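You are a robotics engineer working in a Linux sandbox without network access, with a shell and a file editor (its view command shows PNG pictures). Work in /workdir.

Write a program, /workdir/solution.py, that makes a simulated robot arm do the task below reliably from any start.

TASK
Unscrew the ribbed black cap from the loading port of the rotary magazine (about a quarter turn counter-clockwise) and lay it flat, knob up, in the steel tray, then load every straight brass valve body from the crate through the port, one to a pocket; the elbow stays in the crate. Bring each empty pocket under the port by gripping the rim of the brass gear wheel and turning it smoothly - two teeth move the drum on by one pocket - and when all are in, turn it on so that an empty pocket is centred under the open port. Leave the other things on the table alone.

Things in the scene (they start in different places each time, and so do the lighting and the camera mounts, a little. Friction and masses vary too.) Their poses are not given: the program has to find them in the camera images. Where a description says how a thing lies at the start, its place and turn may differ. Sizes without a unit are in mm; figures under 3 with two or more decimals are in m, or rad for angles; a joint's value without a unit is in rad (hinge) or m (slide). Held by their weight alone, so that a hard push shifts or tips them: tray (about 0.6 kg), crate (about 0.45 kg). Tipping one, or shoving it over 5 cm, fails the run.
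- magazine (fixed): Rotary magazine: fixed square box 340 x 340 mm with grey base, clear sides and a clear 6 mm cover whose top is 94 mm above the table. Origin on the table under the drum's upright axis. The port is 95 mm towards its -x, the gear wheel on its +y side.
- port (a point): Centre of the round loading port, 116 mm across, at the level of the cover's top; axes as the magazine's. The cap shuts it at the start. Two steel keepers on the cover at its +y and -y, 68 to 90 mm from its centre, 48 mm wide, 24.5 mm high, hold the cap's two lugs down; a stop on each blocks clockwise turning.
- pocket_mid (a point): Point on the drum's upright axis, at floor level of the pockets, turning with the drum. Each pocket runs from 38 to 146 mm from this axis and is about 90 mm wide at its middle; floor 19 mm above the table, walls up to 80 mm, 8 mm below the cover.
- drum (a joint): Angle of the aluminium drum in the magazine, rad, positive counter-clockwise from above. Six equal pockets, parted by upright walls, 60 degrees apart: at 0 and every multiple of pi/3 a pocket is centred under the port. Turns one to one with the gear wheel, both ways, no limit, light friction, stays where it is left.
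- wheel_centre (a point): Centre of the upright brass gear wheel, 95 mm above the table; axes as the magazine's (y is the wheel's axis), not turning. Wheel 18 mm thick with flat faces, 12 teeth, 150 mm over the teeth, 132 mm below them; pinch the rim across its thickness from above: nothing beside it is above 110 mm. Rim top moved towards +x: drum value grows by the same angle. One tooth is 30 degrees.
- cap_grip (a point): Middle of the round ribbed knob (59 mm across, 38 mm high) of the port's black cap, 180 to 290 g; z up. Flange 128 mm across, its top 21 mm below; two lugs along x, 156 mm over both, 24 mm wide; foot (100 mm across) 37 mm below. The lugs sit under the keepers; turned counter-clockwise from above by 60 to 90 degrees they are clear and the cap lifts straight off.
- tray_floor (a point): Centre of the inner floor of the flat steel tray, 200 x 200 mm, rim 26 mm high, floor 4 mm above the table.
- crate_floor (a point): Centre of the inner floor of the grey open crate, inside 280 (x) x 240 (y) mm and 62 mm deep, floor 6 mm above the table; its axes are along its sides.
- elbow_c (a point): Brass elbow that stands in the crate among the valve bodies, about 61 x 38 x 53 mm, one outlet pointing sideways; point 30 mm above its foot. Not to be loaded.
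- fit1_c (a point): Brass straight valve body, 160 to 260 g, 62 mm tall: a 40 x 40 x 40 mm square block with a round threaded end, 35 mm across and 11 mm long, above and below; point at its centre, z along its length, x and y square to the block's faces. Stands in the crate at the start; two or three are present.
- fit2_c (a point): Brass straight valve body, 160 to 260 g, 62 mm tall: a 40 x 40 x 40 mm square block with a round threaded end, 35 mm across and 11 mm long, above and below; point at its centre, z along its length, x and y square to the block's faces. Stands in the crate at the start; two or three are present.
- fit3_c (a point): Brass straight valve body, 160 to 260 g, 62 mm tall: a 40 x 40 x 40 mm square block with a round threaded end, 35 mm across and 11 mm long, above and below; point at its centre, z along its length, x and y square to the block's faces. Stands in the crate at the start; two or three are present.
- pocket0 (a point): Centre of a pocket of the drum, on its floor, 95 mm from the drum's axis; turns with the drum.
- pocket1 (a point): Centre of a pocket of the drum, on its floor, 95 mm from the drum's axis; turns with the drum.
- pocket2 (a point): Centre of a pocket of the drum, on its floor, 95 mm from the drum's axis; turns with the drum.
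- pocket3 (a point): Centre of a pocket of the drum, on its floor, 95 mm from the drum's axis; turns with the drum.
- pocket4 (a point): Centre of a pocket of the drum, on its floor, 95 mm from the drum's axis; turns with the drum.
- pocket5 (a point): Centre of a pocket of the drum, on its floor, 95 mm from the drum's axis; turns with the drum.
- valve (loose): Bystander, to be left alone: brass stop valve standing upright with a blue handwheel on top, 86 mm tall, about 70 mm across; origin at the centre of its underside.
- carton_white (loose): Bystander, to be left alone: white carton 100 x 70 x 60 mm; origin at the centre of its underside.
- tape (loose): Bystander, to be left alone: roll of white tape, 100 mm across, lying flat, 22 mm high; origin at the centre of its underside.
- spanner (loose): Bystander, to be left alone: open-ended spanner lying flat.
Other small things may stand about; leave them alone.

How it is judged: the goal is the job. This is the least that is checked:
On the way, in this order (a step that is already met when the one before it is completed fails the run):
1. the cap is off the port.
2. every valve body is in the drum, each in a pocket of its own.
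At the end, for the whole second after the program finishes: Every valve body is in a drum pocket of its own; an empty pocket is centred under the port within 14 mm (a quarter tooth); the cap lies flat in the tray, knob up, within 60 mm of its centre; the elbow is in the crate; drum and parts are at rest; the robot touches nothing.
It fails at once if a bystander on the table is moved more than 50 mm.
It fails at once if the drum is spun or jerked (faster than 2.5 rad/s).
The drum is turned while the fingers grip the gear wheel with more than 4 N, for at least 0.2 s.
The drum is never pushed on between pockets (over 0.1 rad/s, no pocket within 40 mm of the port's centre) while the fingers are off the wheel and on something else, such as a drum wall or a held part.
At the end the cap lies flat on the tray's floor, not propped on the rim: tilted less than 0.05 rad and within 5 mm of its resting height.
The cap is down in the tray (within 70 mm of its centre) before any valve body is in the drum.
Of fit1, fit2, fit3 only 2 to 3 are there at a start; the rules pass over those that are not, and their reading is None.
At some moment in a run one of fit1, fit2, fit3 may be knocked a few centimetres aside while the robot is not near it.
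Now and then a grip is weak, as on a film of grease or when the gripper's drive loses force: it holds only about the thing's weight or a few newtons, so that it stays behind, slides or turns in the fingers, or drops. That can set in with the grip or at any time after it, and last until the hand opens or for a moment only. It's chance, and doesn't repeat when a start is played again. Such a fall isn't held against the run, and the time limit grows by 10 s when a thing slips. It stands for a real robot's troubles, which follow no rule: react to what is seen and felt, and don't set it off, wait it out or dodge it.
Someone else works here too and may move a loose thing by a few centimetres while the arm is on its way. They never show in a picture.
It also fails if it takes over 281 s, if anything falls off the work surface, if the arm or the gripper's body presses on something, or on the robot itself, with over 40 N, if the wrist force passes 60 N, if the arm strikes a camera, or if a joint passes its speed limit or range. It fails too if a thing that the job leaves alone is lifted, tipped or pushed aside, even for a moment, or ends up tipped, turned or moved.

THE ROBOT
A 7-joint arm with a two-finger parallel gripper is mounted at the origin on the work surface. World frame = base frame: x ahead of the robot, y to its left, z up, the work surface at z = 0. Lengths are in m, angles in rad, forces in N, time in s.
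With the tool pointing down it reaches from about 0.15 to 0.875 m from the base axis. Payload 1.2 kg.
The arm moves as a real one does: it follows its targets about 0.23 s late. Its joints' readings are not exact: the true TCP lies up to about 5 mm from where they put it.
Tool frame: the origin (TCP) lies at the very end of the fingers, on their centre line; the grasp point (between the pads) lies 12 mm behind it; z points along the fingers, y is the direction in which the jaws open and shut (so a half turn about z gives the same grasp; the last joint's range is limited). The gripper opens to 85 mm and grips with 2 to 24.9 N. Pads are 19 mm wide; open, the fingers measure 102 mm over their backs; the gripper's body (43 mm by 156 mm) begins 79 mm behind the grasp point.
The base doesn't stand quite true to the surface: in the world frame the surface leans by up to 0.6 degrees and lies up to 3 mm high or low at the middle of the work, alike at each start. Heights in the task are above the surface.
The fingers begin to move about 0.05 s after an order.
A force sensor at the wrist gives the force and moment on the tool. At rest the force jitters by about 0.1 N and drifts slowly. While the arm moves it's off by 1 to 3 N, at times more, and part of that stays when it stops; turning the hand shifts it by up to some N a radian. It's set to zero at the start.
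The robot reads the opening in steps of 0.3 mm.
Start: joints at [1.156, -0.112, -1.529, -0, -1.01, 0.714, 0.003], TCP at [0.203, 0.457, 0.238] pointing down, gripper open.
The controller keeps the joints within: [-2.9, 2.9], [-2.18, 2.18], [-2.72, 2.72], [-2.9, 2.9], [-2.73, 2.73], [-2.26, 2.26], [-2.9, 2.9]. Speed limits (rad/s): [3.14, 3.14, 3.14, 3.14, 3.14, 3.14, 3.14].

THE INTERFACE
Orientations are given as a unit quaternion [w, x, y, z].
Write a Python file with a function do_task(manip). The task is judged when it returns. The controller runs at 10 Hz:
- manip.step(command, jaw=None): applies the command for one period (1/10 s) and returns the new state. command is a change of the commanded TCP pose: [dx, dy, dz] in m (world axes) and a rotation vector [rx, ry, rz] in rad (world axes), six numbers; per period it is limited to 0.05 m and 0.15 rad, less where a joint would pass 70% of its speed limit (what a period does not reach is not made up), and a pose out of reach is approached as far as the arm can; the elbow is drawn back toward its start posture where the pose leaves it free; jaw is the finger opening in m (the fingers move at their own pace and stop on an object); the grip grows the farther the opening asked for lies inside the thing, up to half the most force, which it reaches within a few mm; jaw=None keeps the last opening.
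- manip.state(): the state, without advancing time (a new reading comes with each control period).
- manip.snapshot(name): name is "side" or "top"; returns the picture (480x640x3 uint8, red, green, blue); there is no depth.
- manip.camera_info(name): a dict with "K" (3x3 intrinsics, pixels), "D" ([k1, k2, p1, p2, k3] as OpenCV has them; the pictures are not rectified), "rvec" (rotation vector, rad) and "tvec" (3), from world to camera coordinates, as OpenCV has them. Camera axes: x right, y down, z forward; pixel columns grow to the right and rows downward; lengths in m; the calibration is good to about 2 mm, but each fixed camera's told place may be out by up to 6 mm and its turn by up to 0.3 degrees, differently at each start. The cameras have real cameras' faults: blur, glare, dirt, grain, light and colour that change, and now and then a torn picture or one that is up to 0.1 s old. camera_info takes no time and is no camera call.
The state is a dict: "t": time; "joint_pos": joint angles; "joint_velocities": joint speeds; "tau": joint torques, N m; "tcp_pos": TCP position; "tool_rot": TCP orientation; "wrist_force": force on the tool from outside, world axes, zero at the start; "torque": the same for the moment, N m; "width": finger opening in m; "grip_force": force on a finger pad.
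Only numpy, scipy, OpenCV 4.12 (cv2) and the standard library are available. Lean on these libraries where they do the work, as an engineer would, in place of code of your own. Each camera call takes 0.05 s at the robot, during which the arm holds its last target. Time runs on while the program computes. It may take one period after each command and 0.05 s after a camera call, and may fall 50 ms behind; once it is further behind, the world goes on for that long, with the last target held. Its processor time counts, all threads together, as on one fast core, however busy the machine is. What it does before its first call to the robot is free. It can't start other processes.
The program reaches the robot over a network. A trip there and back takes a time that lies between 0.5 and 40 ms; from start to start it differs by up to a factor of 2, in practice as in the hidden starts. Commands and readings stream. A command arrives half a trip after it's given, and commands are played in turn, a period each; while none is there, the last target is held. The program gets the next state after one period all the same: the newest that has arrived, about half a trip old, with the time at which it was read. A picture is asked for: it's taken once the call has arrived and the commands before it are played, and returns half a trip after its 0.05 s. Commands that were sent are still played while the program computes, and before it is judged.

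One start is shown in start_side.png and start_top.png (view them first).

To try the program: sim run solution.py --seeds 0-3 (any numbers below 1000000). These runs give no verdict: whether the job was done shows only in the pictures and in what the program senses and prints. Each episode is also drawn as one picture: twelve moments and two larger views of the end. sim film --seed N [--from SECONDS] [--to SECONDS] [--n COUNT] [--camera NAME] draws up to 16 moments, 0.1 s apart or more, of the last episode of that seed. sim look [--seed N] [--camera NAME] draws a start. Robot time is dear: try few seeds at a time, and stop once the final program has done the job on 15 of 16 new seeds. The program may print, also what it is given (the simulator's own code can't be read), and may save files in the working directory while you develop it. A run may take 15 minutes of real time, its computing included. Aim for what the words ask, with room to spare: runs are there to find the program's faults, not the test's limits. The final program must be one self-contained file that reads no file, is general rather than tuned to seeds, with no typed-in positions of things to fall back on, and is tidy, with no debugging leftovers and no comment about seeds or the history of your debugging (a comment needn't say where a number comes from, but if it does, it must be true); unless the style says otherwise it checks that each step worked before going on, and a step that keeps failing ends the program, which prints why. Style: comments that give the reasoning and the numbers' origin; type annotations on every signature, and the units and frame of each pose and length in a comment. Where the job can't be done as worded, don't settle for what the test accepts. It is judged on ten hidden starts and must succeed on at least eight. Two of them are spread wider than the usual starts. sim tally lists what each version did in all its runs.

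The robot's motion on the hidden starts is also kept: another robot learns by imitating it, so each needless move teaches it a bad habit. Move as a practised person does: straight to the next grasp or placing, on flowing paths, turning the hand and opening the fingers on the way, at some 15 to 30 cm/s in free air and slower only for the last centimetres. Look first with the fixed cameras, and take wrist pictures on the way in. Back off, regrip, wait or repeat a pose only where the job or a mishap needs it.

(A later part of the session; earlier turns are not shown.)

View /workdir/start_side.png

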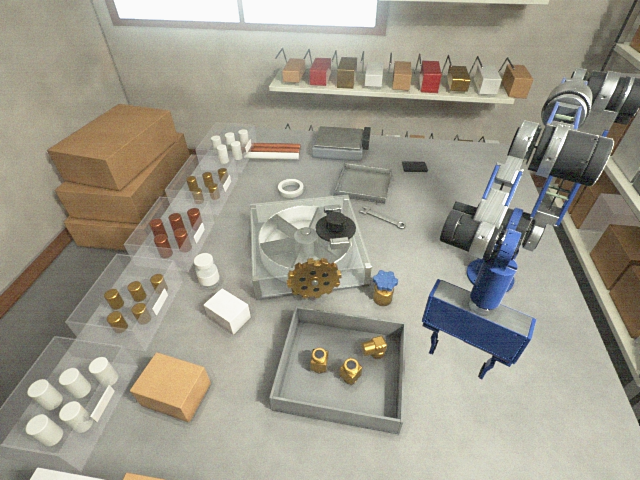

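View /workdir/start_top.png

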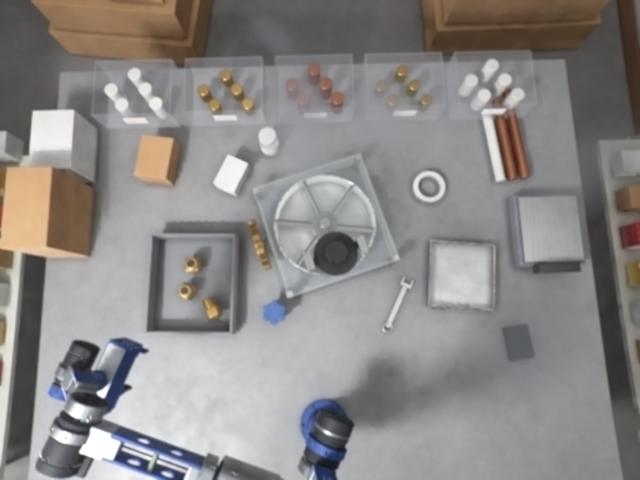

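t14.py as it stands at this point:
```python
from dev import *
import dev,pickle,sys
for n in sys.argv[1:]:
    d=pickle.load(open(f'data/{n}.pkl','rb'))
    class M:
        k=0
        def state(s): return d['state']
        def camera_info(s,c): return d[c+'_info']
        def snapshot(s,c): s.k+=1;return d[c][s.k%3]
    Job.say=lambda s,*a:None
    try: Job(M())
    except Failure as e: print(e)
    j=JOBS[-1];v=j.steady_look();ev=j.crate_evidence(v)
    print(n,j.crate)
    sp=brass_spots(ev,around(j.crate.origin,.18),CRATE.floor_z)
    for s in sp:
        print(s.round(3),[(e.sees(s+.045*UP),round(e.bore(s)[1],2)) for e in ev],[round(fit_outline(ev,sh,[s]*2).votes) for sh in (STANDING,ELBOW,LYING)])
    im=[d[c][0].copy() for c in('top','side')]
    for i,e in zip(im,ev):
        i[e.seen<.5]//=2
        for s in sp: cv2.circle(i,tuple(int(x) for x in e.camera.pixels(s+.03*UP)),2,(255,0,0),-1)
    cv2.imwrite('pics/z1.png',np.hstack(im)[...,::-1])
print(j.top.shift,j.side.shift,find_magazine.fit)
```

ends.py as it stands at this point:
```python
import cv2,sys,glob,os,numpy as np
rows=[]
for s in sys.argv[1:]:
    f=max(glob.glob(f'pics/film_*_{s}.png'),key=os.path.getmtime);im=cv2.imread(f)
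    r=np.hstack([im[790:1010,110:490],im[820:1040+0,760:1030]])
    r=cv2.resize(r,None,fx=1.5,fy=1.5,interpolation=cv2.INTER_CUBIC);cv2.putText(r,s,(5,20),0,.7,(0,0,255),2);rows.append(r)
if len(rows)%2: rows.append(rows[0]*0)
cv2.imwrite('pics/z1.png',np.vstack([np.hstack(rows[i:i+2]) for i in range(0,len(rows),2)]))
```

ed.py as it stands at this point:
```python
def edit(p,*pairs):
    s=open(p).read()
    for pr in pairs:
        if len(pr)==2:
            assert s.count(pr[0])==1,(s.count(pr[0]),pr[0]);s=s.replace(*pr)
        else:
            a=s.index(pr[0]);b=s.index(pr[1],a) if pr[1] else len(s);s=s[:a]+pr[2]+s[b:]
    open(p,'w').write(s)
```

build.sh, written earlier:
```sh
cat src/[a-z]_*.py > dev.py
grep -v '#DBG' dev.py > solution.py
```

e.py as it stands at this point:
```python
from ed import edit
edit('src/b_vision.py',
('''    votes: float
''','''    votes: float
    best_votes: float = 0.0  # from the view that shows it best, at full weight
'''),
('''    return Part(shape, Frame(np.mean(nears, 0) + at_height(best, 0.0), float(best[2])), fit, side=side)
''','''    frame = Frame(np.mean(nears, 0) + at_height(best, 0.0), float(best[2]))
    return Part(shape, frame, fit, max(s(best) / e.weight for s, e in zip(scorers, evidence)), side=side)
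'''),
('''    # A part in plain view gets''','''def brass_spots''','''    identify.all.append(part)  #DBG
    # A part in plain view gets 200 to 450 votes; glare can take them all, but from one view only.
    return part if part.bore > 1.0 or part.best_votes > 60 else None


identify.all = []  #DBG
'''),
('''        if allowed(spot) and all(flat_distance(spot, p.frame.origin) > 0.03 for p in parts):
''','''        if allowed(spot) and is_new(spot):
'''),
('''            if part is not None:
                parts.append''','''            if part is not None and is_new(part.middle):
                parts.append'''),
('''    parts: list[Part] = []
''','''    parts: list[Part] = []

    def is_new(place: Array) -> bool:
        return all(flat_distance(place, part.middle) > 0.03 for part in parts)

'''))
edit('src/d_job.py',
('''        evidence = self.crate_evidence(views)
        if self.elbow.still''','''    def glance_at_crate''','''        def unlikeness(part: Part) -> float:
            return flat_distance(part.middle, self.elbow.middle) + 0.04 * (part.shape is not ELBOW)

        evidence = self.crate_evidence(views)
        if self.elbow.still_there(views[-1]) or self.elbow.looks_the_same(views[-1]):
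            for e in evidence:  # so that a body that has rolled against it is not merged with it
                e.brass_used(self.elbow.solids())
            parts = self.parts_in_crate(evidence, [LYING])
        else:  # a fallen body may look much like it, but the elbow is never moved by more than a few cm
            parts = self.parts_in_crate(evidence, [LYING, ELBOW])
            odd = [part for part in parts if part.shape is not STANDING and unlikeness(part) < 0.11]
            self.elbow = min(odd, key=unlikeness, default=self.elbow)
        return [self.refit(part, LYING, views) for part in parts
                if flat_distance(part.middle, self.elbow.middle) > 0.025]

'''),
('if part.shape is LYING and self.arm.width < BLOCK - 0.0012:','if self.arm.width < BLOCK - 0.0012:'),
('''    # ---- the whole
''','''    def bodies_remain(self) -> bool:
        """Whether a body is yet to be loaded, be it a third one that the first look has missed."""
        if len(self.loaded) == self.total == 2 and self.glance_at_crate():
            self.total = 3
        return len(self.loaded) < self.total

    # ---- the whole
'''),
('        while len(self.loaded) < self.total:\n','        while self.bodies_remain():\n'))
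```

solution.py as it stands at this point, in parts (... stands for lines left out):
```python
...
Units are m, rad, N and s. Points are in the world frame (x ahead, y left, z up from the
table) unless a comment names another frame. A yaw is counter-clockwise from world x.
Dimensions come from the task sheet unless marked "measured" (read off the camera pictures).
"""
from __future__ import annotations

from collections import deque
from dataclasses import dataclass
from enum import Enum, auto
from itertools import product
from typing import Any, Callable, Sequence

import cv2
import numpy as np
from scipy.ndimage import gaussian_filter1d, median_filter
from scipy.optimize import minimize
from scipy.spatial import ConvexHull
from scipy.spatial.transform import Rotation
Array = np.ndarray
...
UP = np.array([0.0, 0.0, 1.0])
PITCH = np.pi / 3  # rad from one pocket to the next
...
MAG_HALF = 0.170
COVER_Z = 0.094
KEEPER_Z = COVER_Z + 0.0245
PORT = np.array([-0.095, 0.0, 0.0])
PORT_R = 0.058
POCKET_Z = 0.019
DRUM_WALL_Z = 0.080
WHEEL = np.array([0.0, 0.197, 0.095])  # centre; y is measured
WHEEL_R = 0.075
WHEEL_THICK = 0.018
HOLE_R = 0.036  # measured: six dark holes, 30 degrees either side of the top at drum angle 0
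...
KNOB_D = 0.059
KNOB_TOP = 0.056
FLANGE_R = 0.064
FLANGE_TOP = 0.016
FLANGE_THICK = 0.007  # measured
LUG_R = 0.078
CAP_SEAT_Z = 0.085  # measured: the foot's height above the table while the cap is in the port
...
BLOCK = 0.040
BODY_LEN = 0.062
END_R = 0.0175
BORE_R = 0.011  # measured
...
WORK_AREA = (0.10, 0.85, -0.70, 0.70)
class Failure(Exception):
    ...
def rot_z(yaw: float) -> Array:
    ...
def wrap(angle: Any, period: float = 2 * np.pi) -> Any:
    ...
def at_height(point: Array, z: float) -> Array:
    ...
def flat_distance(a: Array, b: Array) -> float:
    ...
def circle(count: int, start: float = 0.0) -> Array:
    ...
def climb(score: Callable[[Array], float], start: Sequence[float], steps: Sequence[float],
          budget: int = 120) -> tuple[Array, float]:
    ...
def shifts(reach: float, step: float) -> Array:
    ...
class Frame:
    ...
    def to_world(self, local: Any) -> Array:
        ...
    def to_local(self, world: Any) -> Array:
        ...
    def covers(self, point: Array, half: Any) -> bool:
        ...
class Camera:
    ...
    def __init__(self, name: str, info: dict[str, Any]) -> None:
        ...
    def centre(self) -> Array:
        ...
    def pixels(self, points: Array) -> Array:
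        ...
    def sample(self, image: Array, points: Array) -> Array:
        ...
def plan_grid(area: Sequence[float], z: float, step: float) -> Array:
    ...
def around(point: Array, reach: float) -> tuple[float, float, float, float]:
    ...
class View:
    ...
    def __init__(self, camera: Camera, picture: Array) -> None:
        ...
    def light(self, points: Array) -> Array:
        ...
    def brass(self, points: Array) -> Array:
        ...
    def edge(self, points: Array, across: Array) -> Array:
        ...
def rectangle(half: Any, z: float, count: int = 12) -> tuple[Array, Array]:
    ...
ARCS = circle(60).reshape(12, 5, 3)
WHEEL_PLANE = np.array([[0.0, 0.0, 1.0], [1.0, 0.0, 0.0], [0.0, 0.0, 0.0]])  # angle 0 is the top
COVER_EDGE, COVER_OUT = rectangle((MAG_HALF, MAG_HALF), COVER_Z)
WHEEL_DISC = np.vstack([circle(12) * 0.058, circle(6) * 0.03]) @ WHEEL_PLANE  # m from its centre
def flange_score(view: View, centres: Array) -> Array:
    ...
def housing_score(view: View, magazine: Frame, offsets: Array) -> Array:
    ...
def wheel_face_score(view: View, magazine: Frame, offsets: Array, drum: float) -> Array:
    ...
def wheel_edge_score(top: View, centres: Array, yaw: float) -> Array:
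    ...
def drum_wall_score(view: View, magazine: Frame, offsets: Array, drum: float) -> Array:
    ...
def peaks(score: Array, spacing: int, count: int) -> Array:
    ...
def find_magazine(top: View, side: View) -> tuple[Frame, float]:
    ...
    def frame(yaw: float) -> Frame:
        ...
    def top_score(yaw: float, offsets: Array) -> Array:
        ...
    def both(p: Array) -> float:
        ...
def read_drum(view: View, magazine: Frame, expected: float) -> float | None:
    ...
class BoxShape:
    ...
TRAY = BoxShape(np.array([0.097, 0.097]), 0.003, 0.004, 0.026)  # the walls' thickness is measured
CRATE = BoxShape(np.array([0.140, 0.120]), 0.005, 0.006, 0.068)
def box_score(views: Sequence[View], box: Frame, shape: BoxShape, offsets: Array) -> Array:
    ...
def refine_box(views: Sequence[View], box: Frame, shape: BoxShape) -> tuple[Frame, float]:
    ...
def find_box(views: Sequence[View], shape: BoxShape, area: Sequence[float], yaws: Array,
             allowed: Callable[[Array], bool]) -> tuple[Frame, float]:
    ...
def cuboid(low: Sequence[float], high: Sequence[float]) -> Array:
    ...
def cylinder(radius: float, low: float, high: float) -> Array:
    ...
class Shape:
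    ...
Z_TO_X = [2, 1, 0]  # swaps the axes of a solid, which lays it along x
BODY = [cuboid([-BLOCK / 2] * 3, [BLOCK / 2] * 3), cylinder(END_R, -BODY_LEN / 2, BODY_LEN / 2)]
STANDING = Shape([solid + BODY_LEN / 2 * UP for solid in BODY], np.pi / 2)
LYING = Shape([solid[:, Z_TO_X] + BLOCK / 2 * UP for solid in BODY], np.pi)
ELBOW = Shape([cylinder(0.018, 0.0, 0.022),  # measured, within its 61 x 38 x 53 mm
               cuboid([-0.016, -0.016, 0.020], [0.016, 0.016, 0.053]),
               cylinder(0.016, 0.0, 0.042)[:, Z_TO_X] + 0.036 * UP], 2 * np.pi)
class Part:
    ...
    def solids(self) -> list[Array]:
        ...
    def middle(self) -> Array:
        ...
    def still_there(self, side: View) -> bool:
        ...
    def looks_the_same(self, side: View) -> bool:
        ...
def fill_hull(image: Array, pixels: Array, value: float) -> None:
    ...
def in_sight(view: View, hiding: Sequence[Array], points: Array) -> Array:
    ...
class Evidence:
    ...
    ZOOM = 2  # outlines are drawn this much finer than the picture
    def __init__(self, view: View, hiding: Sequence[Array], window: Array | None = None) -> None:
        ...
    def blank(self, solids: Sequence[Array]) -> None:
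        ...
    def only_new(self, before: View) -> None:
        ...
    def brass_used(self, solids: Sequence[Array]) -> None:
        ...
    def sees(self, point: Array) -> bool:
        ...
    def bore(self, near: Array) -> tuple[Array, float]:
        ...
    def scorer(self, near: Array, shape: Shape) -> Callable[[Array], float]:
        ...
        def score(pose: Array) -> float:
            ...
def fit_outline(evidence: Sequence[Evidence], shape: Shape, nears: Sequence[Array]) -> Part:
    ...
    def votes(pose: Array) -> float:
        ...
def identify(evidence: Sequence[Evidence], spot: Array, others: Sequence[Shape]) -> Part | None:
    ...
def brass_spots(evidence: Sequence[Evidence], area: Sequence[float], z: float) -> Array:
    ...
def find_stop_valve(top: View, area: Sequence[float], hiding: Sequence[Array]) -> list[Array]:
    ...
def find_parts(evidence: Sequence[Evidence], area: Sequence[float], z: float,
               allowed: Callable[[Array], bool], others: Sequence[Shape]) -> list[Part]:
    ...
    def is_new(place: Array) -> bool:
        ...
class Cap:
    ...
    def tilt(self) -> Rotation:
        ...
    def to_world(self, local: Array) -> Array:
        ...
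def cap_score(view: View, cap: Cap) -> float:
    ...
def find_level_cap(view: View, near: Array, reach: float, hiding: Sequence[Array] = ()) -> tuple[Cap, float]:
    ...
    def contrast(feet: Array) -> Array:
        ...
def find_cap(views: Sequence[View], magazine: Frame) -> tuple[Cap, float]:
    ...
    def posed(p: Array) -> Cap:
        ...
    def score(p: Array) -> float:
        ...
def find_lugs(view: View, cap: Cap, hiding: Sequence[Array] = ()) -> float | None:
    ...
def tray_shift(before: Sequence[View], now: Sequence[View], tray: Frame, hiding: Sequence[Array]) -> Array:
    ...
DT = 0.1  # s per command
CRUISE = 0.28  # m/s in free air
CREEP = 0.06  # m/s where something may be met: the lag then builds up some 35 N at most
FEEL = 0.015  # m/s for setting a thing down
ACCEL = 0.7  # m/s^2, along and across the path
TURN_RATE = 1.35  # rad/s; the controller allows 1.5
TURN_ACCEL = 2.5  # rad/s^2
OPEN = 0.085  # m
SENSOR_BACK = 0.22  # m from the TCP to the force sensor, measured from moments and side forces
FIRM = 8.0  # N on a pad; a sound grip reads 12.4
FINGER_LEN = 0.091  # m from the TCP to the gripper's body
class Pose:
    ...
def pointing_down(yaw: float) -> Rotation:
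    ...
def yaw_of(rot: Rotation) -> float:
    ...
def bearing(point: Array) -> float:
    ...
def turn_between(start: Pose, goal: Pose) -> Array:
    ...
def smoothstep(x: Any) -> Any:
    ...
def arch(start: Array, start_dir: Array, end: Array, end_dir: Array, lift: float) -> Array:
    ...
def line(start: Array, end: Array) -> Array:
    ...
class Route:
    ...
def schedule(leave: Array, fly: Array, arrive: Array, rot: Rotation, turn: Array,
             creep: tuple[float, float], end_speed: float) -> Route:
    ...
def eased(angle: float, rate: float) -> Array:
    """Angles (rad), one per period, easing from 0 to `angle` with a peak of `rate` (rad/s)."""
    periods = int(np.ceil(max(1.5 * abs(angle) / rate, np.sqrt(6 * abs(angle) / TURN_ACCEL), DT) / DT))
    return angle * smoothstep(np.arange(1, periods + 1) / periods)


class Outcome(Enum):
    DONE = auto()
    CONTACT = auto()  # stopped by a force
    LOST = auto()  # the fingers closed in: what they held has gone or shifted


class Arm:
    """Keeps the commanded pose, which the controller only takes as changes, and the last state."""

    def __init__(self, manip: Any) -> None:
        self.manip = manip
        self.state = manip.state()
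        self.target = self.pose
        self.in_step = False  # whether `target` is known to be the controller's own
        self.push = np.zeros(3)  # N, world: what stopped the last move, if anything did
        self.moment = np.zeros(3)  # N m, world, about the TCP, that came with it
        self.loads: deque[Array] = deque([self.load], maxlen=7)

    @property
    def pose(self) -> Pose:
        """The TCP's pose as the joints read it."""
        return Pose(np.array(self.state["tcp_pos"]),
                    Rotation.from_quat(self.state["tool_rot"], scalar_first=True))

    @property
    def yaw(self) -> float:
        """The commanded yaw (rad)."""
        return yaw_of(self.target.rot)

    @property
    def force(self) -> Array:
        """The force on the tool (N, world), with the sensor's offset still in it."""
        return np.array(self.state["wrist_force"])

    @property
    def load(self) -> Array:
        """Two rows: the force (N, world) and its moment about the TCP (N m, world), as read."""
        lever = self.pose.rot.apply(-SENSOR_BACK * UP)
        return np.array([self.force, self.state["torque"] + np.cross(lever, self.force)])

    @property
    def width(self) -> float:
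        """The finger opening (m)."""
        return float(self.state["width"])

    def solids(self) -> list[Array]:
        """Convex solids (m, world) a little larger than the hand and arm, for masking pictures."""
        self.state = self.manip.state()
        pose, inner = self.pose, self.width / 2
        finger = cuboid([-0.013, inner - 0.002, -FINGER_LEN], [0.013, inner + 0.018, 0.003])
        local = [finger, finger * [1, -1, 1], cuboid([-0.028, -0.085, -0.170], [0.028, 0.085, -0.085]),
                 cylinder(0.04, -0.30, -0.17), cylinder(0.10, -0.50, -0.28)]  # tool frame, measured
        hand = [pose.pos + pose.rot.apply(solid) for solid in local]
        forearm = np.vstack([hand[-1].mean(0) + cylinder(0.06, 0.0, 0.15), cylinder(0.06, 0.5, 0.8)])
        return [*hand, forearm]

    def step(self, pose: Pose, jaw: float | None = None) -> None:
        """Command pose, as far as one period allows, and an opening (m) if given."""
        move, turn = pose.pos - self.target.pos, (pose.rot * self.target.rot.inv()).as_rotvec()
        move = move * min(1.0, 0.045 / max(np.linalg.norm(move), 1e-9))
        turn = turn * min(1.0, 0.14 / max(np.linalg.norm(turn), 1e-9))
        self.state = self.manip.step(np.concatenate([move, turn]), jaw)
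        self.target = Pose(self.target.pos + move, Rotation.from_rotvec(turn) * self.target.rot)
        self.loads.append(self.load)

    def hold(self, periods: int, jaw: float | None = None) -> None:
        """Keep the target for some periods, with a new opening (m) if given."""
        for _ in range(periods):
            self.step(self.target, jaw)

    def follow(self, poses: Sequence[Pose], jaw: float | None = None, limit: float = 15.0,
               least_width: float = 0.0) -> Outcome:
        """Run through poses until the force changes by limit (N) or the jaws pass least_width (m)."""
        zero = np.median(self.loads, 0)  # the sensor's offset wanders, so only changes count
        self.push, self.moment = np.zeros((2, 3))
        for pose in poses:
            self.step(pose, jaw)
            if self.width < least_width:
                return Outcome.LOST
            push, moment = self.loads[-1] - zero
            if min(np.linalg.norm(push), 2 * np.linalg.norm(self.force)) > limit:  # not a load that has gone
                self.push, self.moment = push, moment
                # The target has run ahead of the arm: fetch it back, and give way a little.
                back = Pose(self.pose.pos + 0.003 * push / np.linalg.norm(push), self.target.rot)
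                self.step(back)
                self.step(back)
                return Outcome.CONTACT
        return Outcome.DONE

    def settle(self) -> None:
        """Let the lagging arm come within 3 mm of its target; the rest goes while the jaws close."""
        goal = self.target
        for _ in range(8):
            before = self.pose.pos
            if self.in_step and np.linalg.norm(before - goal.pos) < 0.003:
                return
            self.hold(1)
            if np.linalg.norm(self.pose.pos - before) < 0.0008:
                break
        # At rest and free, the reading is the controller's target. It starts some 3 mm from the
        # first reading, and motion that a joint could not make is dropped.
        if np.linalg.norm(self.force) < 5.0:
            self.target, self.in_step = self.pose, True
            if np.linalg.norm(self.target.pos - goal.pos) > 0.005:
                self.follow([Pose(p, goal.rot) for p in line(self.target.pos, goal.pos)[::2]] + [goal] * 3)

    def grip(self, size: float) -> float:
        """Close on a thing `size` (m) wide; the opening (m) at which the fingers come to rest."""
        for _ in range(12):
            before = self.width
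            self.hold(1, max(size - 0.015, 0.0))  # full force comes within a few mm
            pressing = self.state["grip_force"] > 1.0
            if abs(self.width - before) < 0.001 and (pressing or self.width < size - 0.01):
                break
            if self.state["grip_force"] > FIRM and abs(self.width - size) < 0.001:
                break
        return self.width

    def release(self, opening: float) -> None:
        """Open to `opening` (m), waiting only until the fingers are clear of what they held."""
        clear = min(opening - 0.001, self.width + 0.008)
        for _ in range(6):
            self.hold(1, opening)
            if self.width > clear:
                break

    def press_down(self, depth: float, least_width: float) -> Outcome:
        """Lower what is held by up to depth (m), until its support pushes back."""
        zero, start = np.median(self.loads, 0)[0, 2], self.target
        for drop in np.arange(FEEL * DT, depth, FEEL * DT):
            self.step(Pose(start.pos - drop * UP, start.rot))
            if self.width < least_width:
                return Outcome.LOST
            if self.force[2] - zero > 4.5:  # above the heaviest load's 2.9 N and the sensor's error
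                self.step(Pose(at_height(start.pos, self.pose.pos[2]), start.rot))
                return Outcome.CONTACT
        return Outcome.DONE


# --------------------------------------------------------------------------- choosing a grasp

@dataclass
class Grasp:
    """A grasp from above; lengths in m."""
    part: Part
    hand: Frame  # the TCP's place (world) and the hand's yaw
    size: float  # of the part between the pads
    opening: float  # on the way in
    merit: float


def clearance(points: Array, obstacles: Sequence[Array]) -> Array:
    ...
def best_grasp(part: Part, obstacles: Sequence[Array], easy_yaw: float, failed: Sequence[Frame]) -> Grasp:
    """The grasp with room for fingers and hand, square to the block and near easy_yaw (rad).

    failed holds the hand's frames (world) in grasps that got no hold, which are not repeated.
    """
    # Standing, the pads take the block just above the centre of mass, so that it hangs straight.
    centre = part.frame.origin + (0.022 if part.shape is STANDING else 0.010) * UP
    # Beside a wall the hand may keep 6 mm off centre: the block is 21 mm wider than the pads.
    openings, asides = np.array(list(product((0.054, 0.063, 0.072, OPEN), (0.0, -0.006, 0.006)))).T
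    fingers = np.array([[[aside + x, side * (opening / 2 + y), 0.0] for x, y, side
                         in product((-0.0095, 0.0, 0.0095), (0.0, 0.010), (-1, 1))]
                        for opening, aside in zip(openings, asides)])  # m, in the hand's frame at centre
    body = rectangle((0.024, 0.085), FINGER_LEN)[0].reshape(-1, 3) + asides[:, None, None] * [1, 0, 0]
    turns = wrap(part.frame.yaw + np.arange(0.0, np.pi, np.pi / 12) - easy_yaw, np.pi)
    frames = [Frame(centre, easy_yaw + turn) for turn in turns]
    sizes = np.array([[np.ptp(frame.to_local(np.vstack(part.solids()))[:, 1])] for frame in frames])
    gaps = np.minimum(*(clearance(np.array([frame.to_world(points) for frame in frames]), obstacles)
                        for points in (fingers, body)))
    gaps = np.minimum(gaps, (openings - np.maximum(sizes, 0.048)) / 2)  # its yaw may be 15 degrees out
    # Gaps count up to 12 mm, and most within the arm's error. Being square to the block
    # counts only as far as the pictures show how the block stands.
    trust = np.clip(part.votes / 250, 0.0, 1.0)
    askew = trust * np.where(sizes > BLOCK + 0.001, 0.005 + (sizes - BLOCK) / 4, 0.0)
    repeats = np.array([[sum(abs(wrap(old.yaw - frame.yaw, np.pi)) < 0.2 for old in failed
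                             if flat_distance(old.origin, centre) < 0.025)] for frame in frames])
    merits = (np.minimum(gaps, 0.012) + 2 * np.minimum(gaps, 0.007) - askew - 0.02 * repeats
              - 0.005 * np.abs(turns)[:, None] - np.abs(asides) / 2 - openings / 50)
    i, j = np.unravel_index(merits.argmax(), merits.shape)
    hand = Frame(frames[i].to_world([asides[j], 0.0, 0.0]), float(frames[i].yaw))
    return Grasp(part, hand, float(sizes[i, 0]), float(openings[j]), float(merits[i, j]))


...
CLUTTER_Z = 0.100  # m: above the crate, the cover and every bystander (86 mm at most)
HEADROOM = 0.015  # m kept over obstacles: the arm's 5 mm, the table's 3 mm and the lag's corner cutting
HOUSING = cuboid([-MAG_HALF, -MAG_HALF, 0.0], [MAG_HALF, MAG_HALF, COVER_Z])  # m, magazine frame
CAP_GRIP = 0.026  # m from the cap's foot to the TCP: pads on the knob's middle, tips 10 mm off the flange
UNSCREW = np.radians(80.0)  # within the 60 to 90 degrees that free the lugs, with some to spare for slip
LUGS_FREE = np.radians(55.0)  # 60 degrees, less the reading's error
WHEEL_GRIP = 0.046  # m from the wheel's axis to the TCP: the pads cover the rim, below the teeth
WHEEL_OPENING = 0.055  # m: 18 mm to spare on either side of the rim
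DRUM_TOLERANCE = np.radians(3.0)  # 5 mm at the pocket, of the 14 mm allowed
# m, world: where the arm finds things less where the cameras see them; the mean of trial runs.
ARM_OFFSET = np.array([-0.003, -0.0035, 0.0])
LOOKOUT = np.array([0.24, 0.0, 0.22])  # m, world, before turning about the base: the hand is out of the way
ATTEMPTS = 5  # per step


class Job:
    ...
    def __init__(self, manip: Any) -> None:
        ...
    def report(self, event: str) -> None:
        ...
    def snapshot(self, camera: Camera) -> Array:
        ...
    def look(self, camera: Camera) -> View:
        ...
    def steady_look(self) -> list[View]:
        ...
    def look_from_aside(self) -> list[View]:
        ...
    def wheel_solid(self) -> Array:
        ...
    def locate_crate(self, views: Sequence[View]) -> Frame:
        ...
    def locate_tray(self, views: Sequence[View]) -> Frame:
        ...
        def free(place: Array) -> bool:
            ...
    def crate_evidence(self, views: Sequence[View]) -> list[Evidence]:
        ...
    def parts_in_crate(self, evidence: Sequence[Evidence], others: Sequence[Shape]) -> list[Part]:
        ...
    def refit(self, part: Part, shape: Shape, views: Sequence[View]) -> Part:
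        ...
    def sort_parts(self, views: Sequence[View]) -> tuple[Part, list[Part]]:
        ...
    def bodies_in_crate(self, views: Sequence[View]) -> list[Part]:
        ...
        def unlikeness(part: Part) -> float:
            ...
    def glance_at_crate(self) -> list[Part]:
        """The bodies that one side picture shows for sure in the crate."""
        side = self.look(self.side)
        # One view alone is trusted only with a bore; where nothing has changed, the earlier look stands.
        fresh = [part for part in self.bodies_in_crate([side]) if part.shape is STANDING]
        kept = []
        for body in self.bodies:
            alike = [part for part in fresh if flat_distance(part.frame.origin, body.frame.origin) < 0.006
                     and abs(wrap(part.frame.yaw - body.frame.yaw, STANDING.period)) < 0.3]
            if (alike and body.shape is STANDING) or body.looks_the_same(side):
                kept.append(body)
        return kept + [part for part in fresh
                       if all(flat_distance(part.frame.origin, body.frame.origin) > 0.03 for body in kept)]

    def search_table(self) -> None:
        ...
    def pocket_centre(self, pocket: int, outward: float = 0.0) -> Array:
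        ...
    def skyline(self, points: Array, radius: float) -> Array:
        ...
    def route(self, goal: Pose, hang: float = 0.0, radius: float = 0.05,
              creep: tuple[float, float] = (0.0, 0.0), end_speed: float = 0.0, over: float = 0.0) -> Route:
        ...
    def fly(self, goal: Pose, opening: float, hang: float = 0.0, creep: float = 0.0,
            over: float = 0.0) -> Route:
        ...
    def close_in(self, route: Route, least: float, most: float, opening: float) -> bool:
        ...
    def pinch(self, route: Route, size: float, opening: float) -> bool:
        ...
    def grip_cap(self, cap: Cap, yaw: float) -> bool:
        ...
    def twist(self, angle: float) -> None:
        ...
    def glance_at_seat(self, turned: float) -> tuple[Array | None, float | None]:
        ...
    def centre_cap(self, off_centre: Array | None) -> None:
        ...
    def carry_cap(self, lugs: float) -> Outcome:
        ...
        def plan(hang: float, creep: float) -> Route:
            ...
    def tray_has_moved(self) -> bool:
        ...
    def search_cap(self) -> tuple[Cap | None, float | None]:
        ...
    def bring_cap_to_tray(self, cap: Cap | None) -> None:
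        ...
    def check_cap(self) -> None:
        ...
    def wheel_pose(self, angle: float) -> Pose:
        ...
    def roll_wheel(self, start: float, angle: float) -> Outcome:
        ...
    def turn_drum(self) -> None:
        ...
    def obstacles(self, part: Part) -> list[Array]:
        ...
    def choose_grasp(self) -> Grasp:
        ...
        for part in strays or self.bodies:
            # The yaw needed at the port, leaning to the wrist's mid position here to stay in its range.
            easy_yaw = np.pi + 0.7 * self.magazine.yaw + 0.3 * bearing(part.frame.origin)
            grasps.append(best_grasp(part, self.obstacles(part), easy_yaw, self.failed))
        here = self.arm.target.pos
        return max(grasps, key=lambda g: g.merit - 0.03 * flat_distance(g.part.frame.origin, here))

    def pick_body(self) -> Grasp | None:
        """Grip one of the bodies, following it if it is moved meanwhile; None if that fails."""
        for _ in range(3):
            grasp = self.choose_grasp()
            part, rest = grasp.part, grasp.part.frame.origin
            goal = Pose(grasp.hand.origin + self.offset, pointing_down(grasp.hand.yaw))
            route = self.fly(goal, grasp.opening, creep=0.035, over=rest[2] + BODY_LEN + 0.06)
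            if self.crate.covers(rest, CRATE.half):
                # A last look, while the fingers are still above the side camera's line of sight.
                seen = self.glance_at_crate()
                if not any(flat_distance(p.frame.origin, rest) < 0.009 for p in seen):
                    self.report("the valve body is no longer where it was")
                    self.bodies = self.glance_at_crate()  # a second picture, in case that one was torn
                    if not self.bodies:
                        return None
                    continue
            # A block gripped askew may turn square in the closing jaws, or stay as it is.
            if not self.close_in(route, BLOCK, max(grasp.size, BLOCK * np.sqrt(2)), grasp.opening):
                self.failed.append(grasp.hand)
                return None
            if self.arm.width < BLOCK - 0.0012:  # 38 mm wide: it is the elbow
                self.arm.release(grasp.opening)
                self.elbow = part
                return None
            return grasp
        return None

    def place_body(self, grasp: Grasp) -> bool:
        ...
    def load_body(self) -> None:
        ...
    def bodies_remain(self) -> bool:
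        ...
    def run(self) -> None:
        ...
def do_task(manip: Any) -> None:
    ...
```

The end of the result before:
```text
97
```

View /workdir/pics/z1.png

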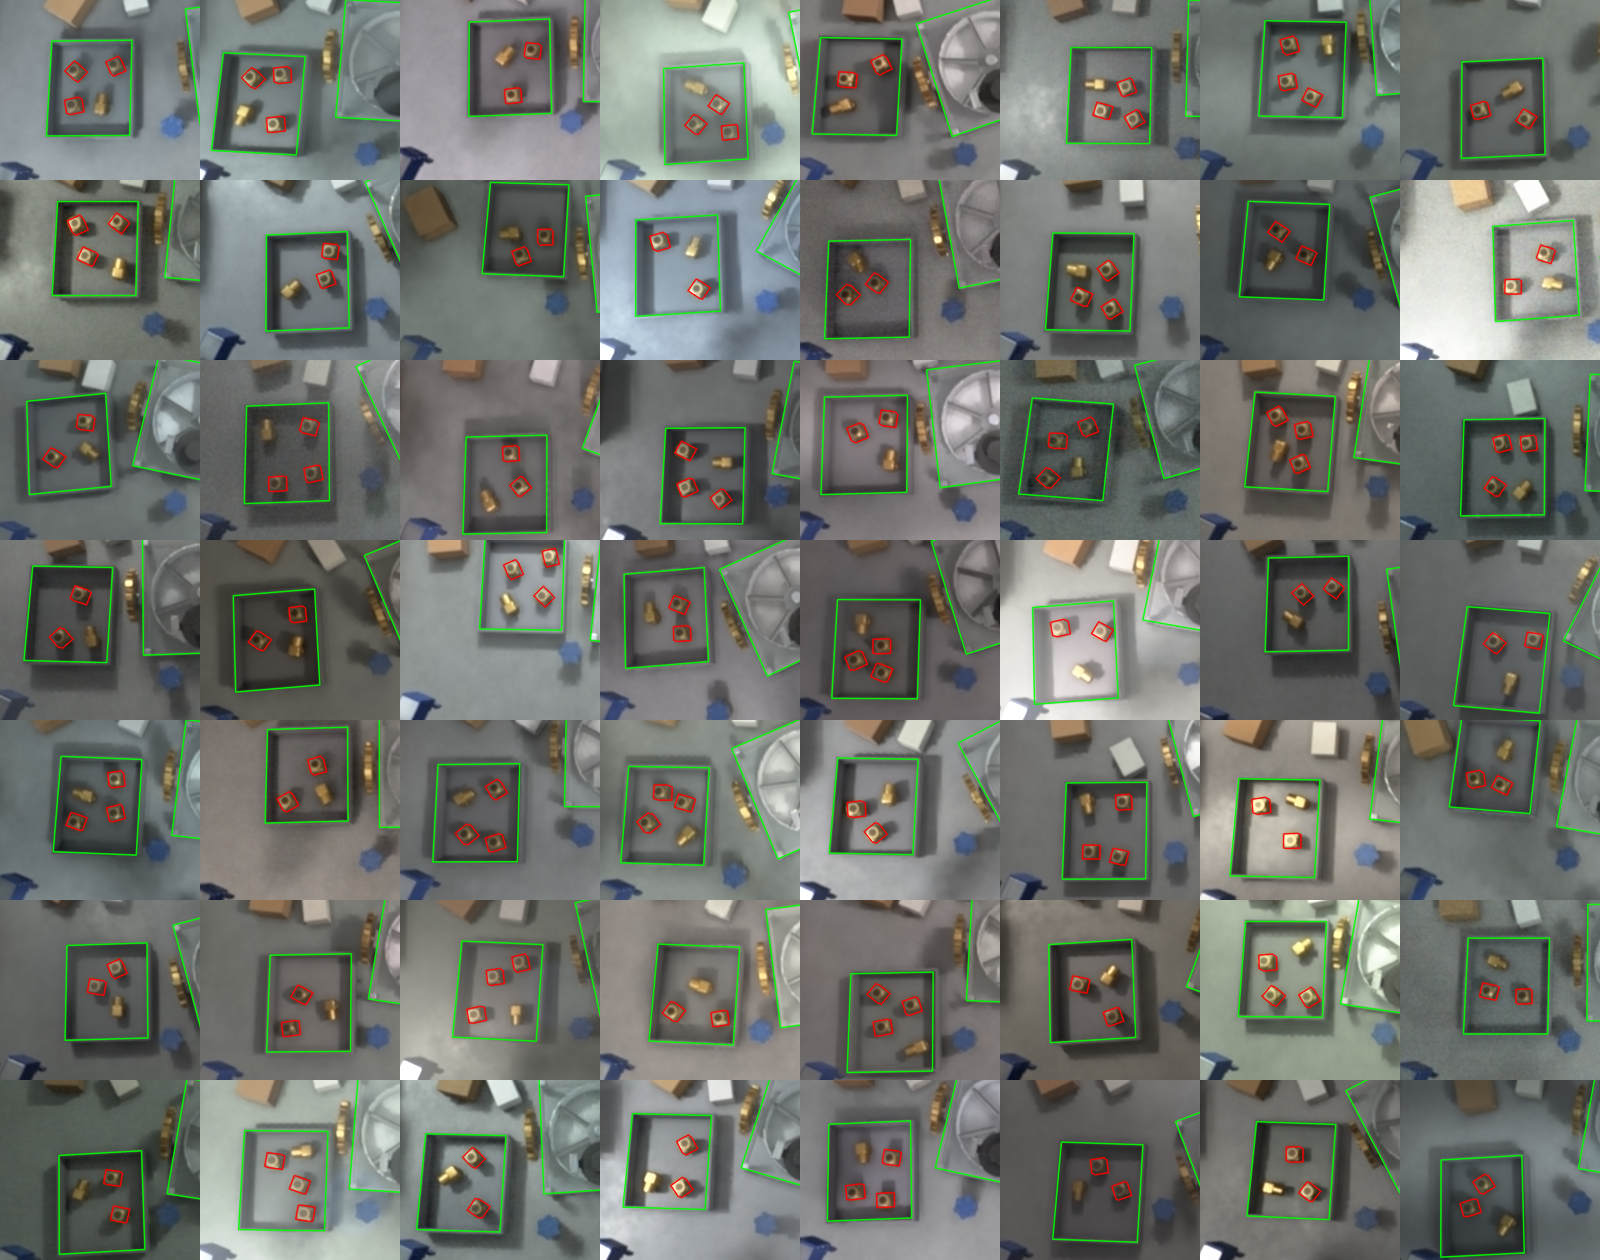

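```bash
cd /workdir && python3 t14.py k_39ab32 | head -5; grep -n "trial" solution.py; grep -n -A8 "glare can take them all" solution.py
```

```text
k_39ab32 Frame(origin=array([0.47943858, 0.26198659, 0.        ]), yaw=np.float64(0.0192036732051048))
[0.519 0.306 0.006] [(True, -0.16), (True, 0.88)] [320, 350, 297]
[0.399 0.242 0.006] [(True, 1.19), (True, 2.36)] [290, 265, 257]
[0.531 0.238 0.006] [(True, 1.06), (True, 0.64)] [191, 198, 285]
[ 0.00099719 -0.00031052  0.        ] [-0.00099719  0.00031052  0.        ] 6.584610462188721
326:    if fit < 3.0:  # trial pictures gave 4 to 8
550:        # In trial pictures the elbow scored up to 0.13 from the top and 0.29 from the side.
558:        # Over a few cm the projection is as good as linear, which makes each trial cheap.
1086:# m, world: where the arm finds things less where the cameras see them; the mean of trial runs.
1157:        crate, best = None, 0.65  # trial pictures gave 0.75 and more
1405:        # In trial lifts the hand swung 1.4 times the gap to its target, plus 1.5 mm towards +y.
607:    # A part in plain view gets 200 to 450 votes; glare can take them all, but from one view only.
608-    return part if part.bore > 1.0 or part.best_votes > 60 else None
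609-
610-
611-def brass_spots(evidence: Sequence[Evidence], area: Sequence[float], z: float) -> Array:
612-    """Places (n, 3), m, at height z where the views agree on a part-sized piece of brass."""
613-    grid = plan_grid(area, z + 0.03, 0.004)
614-    total, agreed = np.zeros(grid.shape[:2], np.float32), np.ones(grid.shape[:2], bool)
615-    for e in evidence:
```

```bash
cd /workdir && sed -i 's/the elbow scored up to 0.13 from the top and 0.29 from the side/the elbow scored up to about 0.15 from the top and 0.35 from the side/; s/A part in plain view gets 200 to 450 votes/A part in plain view gets 200 to 600 votes/' src/b_vision.py && sh build.sh && md5sum solution.py && sim run solution.py --seeds 500-503 2>&1 | cut -c1-200; python3 ends.py 500 501 502 503
```

```text
4d55ab75e8016bf0414dcefa6624d124  solution.py
seed 500: ran (70.72 s, 0.94 s of it while the program computed)
  peaks (forces smoothed over 0.04 s; joint_speed as a share of its limit): {'wrist_N': 9.6, 'joint_speed': 0.44}; upsets: ['tray was moved 22 mm at 10.3 s']
  printed:
     10.6 s: the tray has been moved
     37.3 s: the valve body has slipped or knocked against something
     37.6 s: looking for the valve bodies
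    done: 3 valve bodies loaded, an empty pocket 1 mm off centre
seed 501: ran (52.41 s, 0.88 s of it while the program computed)
  peaks (forces smoothed over 0.04 s; joint_speed as a share of its limit): {'wrist_N': 21.06, 'joint_speed': 0.57}; upsets: ['fit3 knocked at 12.2 s']
  printed:
     30.7 s: the drum is 4 degrees off the mark
     31.6 s: the drum is 5 degrees off the mark
    done: 2 valve bodies loaded, an empty pocket 1 mm off centre
seed 502: ran (60.49 s, 0.82 s of it while the program computed)
  peaks (forces smoothed over 0.04 s; joint_speed as a share of its limit): {'wrist_N': 8.68, 'joint_speed': 0.35}; upsets: ['tray was moved 20 mm at 9.3 s', 'fit1 knocked at 50.3 s']
  printed:
     10.0 s: the tray has been moved
    done: 3 valve bodies loaded, an empty pocket 1 mm off centre
seed 503: ran (84.33 s, 0.86 s of it while the program computed)
  peaks (forces smoothed over 0.04 s; joint_speed as a share of its limit): {'wrist_N': 29.33, 'joint_speed': 0.45}; upsets: ['fit3 knocked at 50.4 s']
  printed:
     21.6 s: the valve body has slipped or knocked against something
     21.9 s: looking for the valve bodies
     54.9 s: no hold was got
     55.0 s: looking for the valve bodies
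     60.5 s: no hold was got
     60.6 s: looking for the valve bodies
     66.0 s: no hold was got
     66.1 s: looking for the valve bodies
     71.7 s: no hold was got
     71.8 s: looking for the valve bodies
     77.2 s: no hold was got
     77.3 s: looking for the valve bodies
     82.9 s: no hold was got
    stopped: a valve body could not be found or brought into the drum
seed 500 drawn, picture: /workdir/pics/film_141_500.png
seed 501 drawn, picture: /workdir/pics/film_141_501.png
seed 502 drawn, picture: /workdir/pics/film_141_502.png
seed 503 drawn, picture: /workdir/pics/film_141_503.png
4 run
```

View /workdir/pics/film_141_503.png

View /workdir/pics/z1.png

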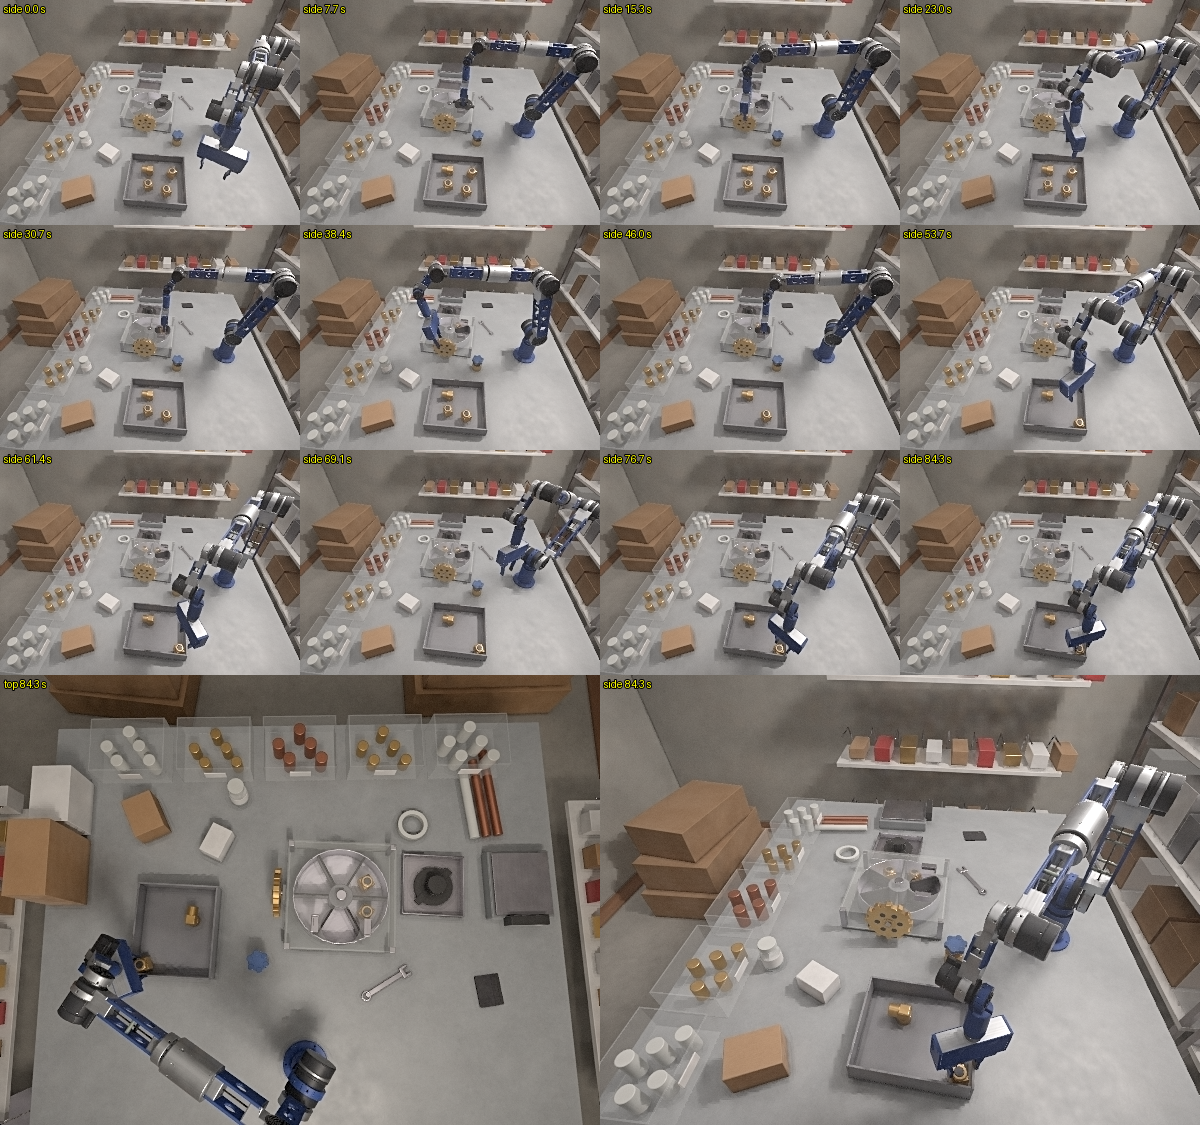

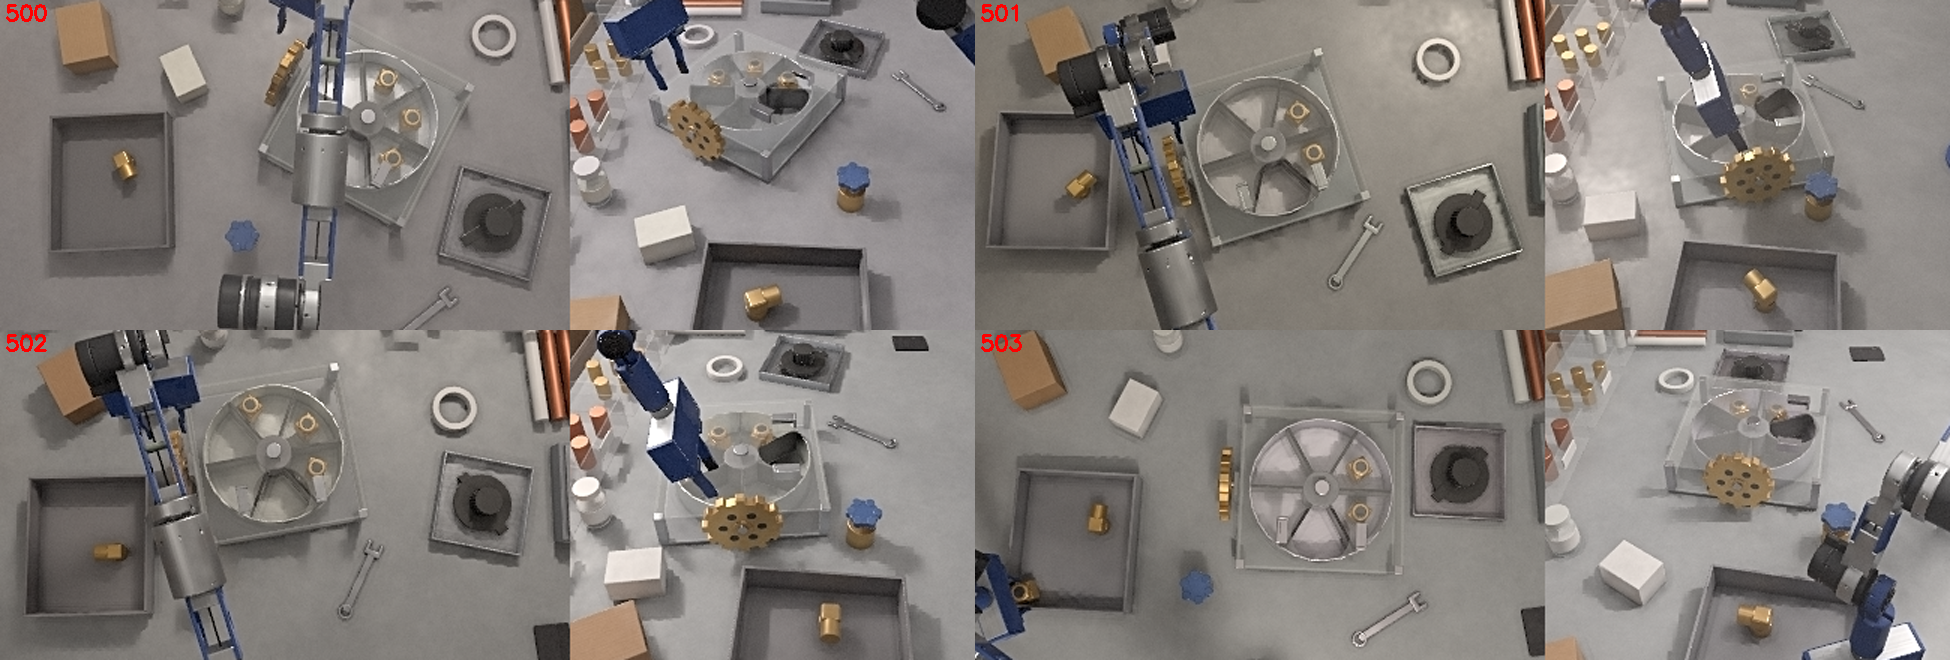

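```bash
cd /workdir && cat > e.py <<'E'
from ed import edit
edit('src/a_head.py',('from dataclasses import dataclass','from dataclasses import dataclass, replace'))
edit('src/c_arm.py',
('''                self.step(Pose(at_height(start.pos, self.pose.pos[2]), start.rot))
                return Outcome.CONTACT
        return Outcome.DONE
''','''                self.step(Pose(at_height(start.pos, self.pose.pos[2]), start.rot))
                return Outcome.CONTACT
        return Outcome.DONE

    def drag(self, way: Array, press: float) -> None:
        """Come down on what is below and draw it along by `way` (m, world), pressing with `press` (N)."""
        self.hold(2)
        zero = self.force[2]
        if self.press_down(0.02, 0.0) is not Outcome.CONTACT:
            return
        start, sunk = self.target, 0.0015
        periods = int(np.linalg.norm(way) / (0.03 * DT))
        for share in smoothstep(np.arange(-2, periods + 4) / periods):
            # The arm gives some 3 N/mm, so this makes up a quarter of the error in each period.
            sunk = float(np.clip(sunk + 0.00008 * (press - self.force[2] + zero), -0.004, 0.006))
            self.step(Pose(start.pos + share * way - sunk * UP, start.rot))
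'''))
edit('src/d_job.py',
('''    merit: float
''','''    gap: float  # the least between the hand and anything, on the way in
    merit: float
'''),
('float(openings[j]), float(merits[i, j]))','float(openings[j]), float(gaps[i, j]), float(merits[i, j]))'),
('DRUM_TOLERANCE = np.radians(3.0)  # 5 mm','DRUM_TOLERANCE = np.radians(4.2)  # 7 mm'),
('''            if (alike and body.shape is STANDING) or body.looks_the_same(side):
''','''            hidden = in_sight(side, self.arm.solids(), body.middle + BODY_LEN * UP + circle(4) * END_R).min() < 1
            if (alike and body.shape is STANDING) or hidden or body.looks_the_same(side):
'''),
('''            hidden = in_sight(side, self.arm.solids(), body.middle + BODY_LEN * UP + circle(4) * END_R).min() < 1
''','''            hidden = in_sight(side, self.arm.solids(), body.middle + BODY_LEN * UP + circle(4) * END_R).min() < 0.5
'''),
('''            hidden = in_sight(side, self.arm.solids(), body.middle + BODY_LEN * UP + circle(4) * END_R).min() < 0.5
''','''            top = body.middle + BODY_LEN * UP + circle(4) * END_R
            hidden = in_sight(side, self.arm.solids(), top).min() < 0.5
'''),
('''"""The bodies that one side picture shows for sure in the crate."""''','''"""The bodies that one side picture shows for sure in the crate, and those behind the hand."""'''),
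('''    def pick_body(self)''','''    def draw_out(self, part: Part, easy_yaw: float) -> None:
        """Slide a body that the fingers cannot get round into the open, with their tips on its top."""
        self.report("the valve body is hemmed in; drawing it out")
        self.arm.tag = "draw"  #DBG
        obstacles = self.obstacles(part)

        def moved(way: Array) -> Part:
            return replace(part, frame=Frame(part.frame.origin + way, part.frame.yaw))

        way = max(circle(8, self.crate.yaw) * 0.045,  # m, world
                  key=lambda way: clearance(moved(way).solids()[0], obstacles))
        # One fingertip behind the other spans the top, which keeps the body from tipping.
        yaw = easy_yaw + wrap(bearing(way) + np.pi / 2 - easy_yaw, np.pi)
        above = at_height(part.middle + self.offset, np.vstack(part.solids())[:, 2].max() + 0.010)
        if self.arm.follow(self.fly(Pose(above, pointing_down(yaw)), 0.012, creep=0.01).arrive) is Outcome.DONE:
            self.arm.drag(way, 6.0)
        self.arm.follow(self.fly(Pose(self.arm.target.pos + 0.065 * UP, self.arm.target.rot), 0.012).arrive)
        self.arm.hold(2, OPEN)

    def pick_body(self)'''),
('''            goal = Pose(grasp.hand.origin + self.offset''','''            misses = sum(flat_distance(hand.origin, rest) < 0.025 for hand in self.failed)
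            if grasp.gap < 0.001 + 0.004 * misses and self.crate.covers(rest, CRATE.half):
                self.draw_out(part, grasp.hand.yaw)
                self.bodies = self.glance_at_crate()
                if not self.bodies:
                    return None
                continue
            goal = Pose(grasp.hand.origin + self.offset'''))
E
python3 e.py; sh build.sh; awk 'length>110' solution.py
cat > h1.txt <<'E'
_do=do_task
def do_task(manip):
    for _ in range(65): manip.step(np.zeros(6))
    _do(manip)
E
cat dev.py h1.txt > f1.py; sim run f1.py --seeds 503 2>&1 | cut -c1-200 | tail -40
```

```text
        if self.arm.follow(self.fly(Pose(above, pointing_down(yaw)), 0.012, creep=0.01).arrive) is Outcome.DONE:
    13.8 centre [-0.0029 -0.001   0.    ]
    16.1 tray [0. 0. 0.] (np.float32(5.189485), np.float32(5.189485), array([0, 0]))
    17.7 cap down Outcome.DONE 0.002
    21.9 grip 0.018 12.439
    21.9 offset -3.667
    23.1 drum 1.293 0.798
    23.3 cap check [-0.0036  0.0019  0.004 ] 0.244
    23.4 seen 3
    23.4 grasp [0.4597 0.4441 0.006 ] 199.569 0.040 0.072 0.024 True
    25.5 last [(array([0., 0., 0.]), 0)] 3 3
    27.1 grip 0.040 12.361
    31.5 body down Outcome.CONTACT 0.001 0.040
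    34.8 grip 0.018 12.461
    34.8 offset -3.611
    37.0 mid 21.178 0.750
    37.0 drum 59.605 0.821
    37.3 seen 2
    37.3 grasp [0.3698 0.464  0.006 ] 207.939 0.040 0.072 0.023 True
    39.6 last [(array([0., 0., 0.]), 0)] 2 2
    41.3 grip 0.040 12.253
    45.8 body down Outcome.CONTACT 0.002 0.040
    49.0 grip 0.018 12.442
    49.0 offset -3.656
    51.2 mid 80.440 0.739
    51.2 drum 119.988 0.820
    51.5 seen 1
    51.5 grasp [0.344  0.3688 0.006 ] 150.055 0.040 0.072 0.021 True
    53.6 last [(array([0., 0., 0.]), 0)] 1 1
    55.2 grip 0.040 12.420
    59.5 body down Outcome.CONTACT 0.001 0.040
    62.9 grip 0.018 12.459
    62.9 offset -3.623
    65.0 mid 140.530 0.765
    65.0 drum 180.300 0.823
    65.3 cap check [-0.0035  0.002   0.004 ] 0.239
    66.1 left 0 180.521
    done: 3 valve bodies loaded, an empty pocket 0 mm off centre
    log 6ba5e
seed 503 drawn, picture: /workdir/pics/film_142_503.png
1 run
```

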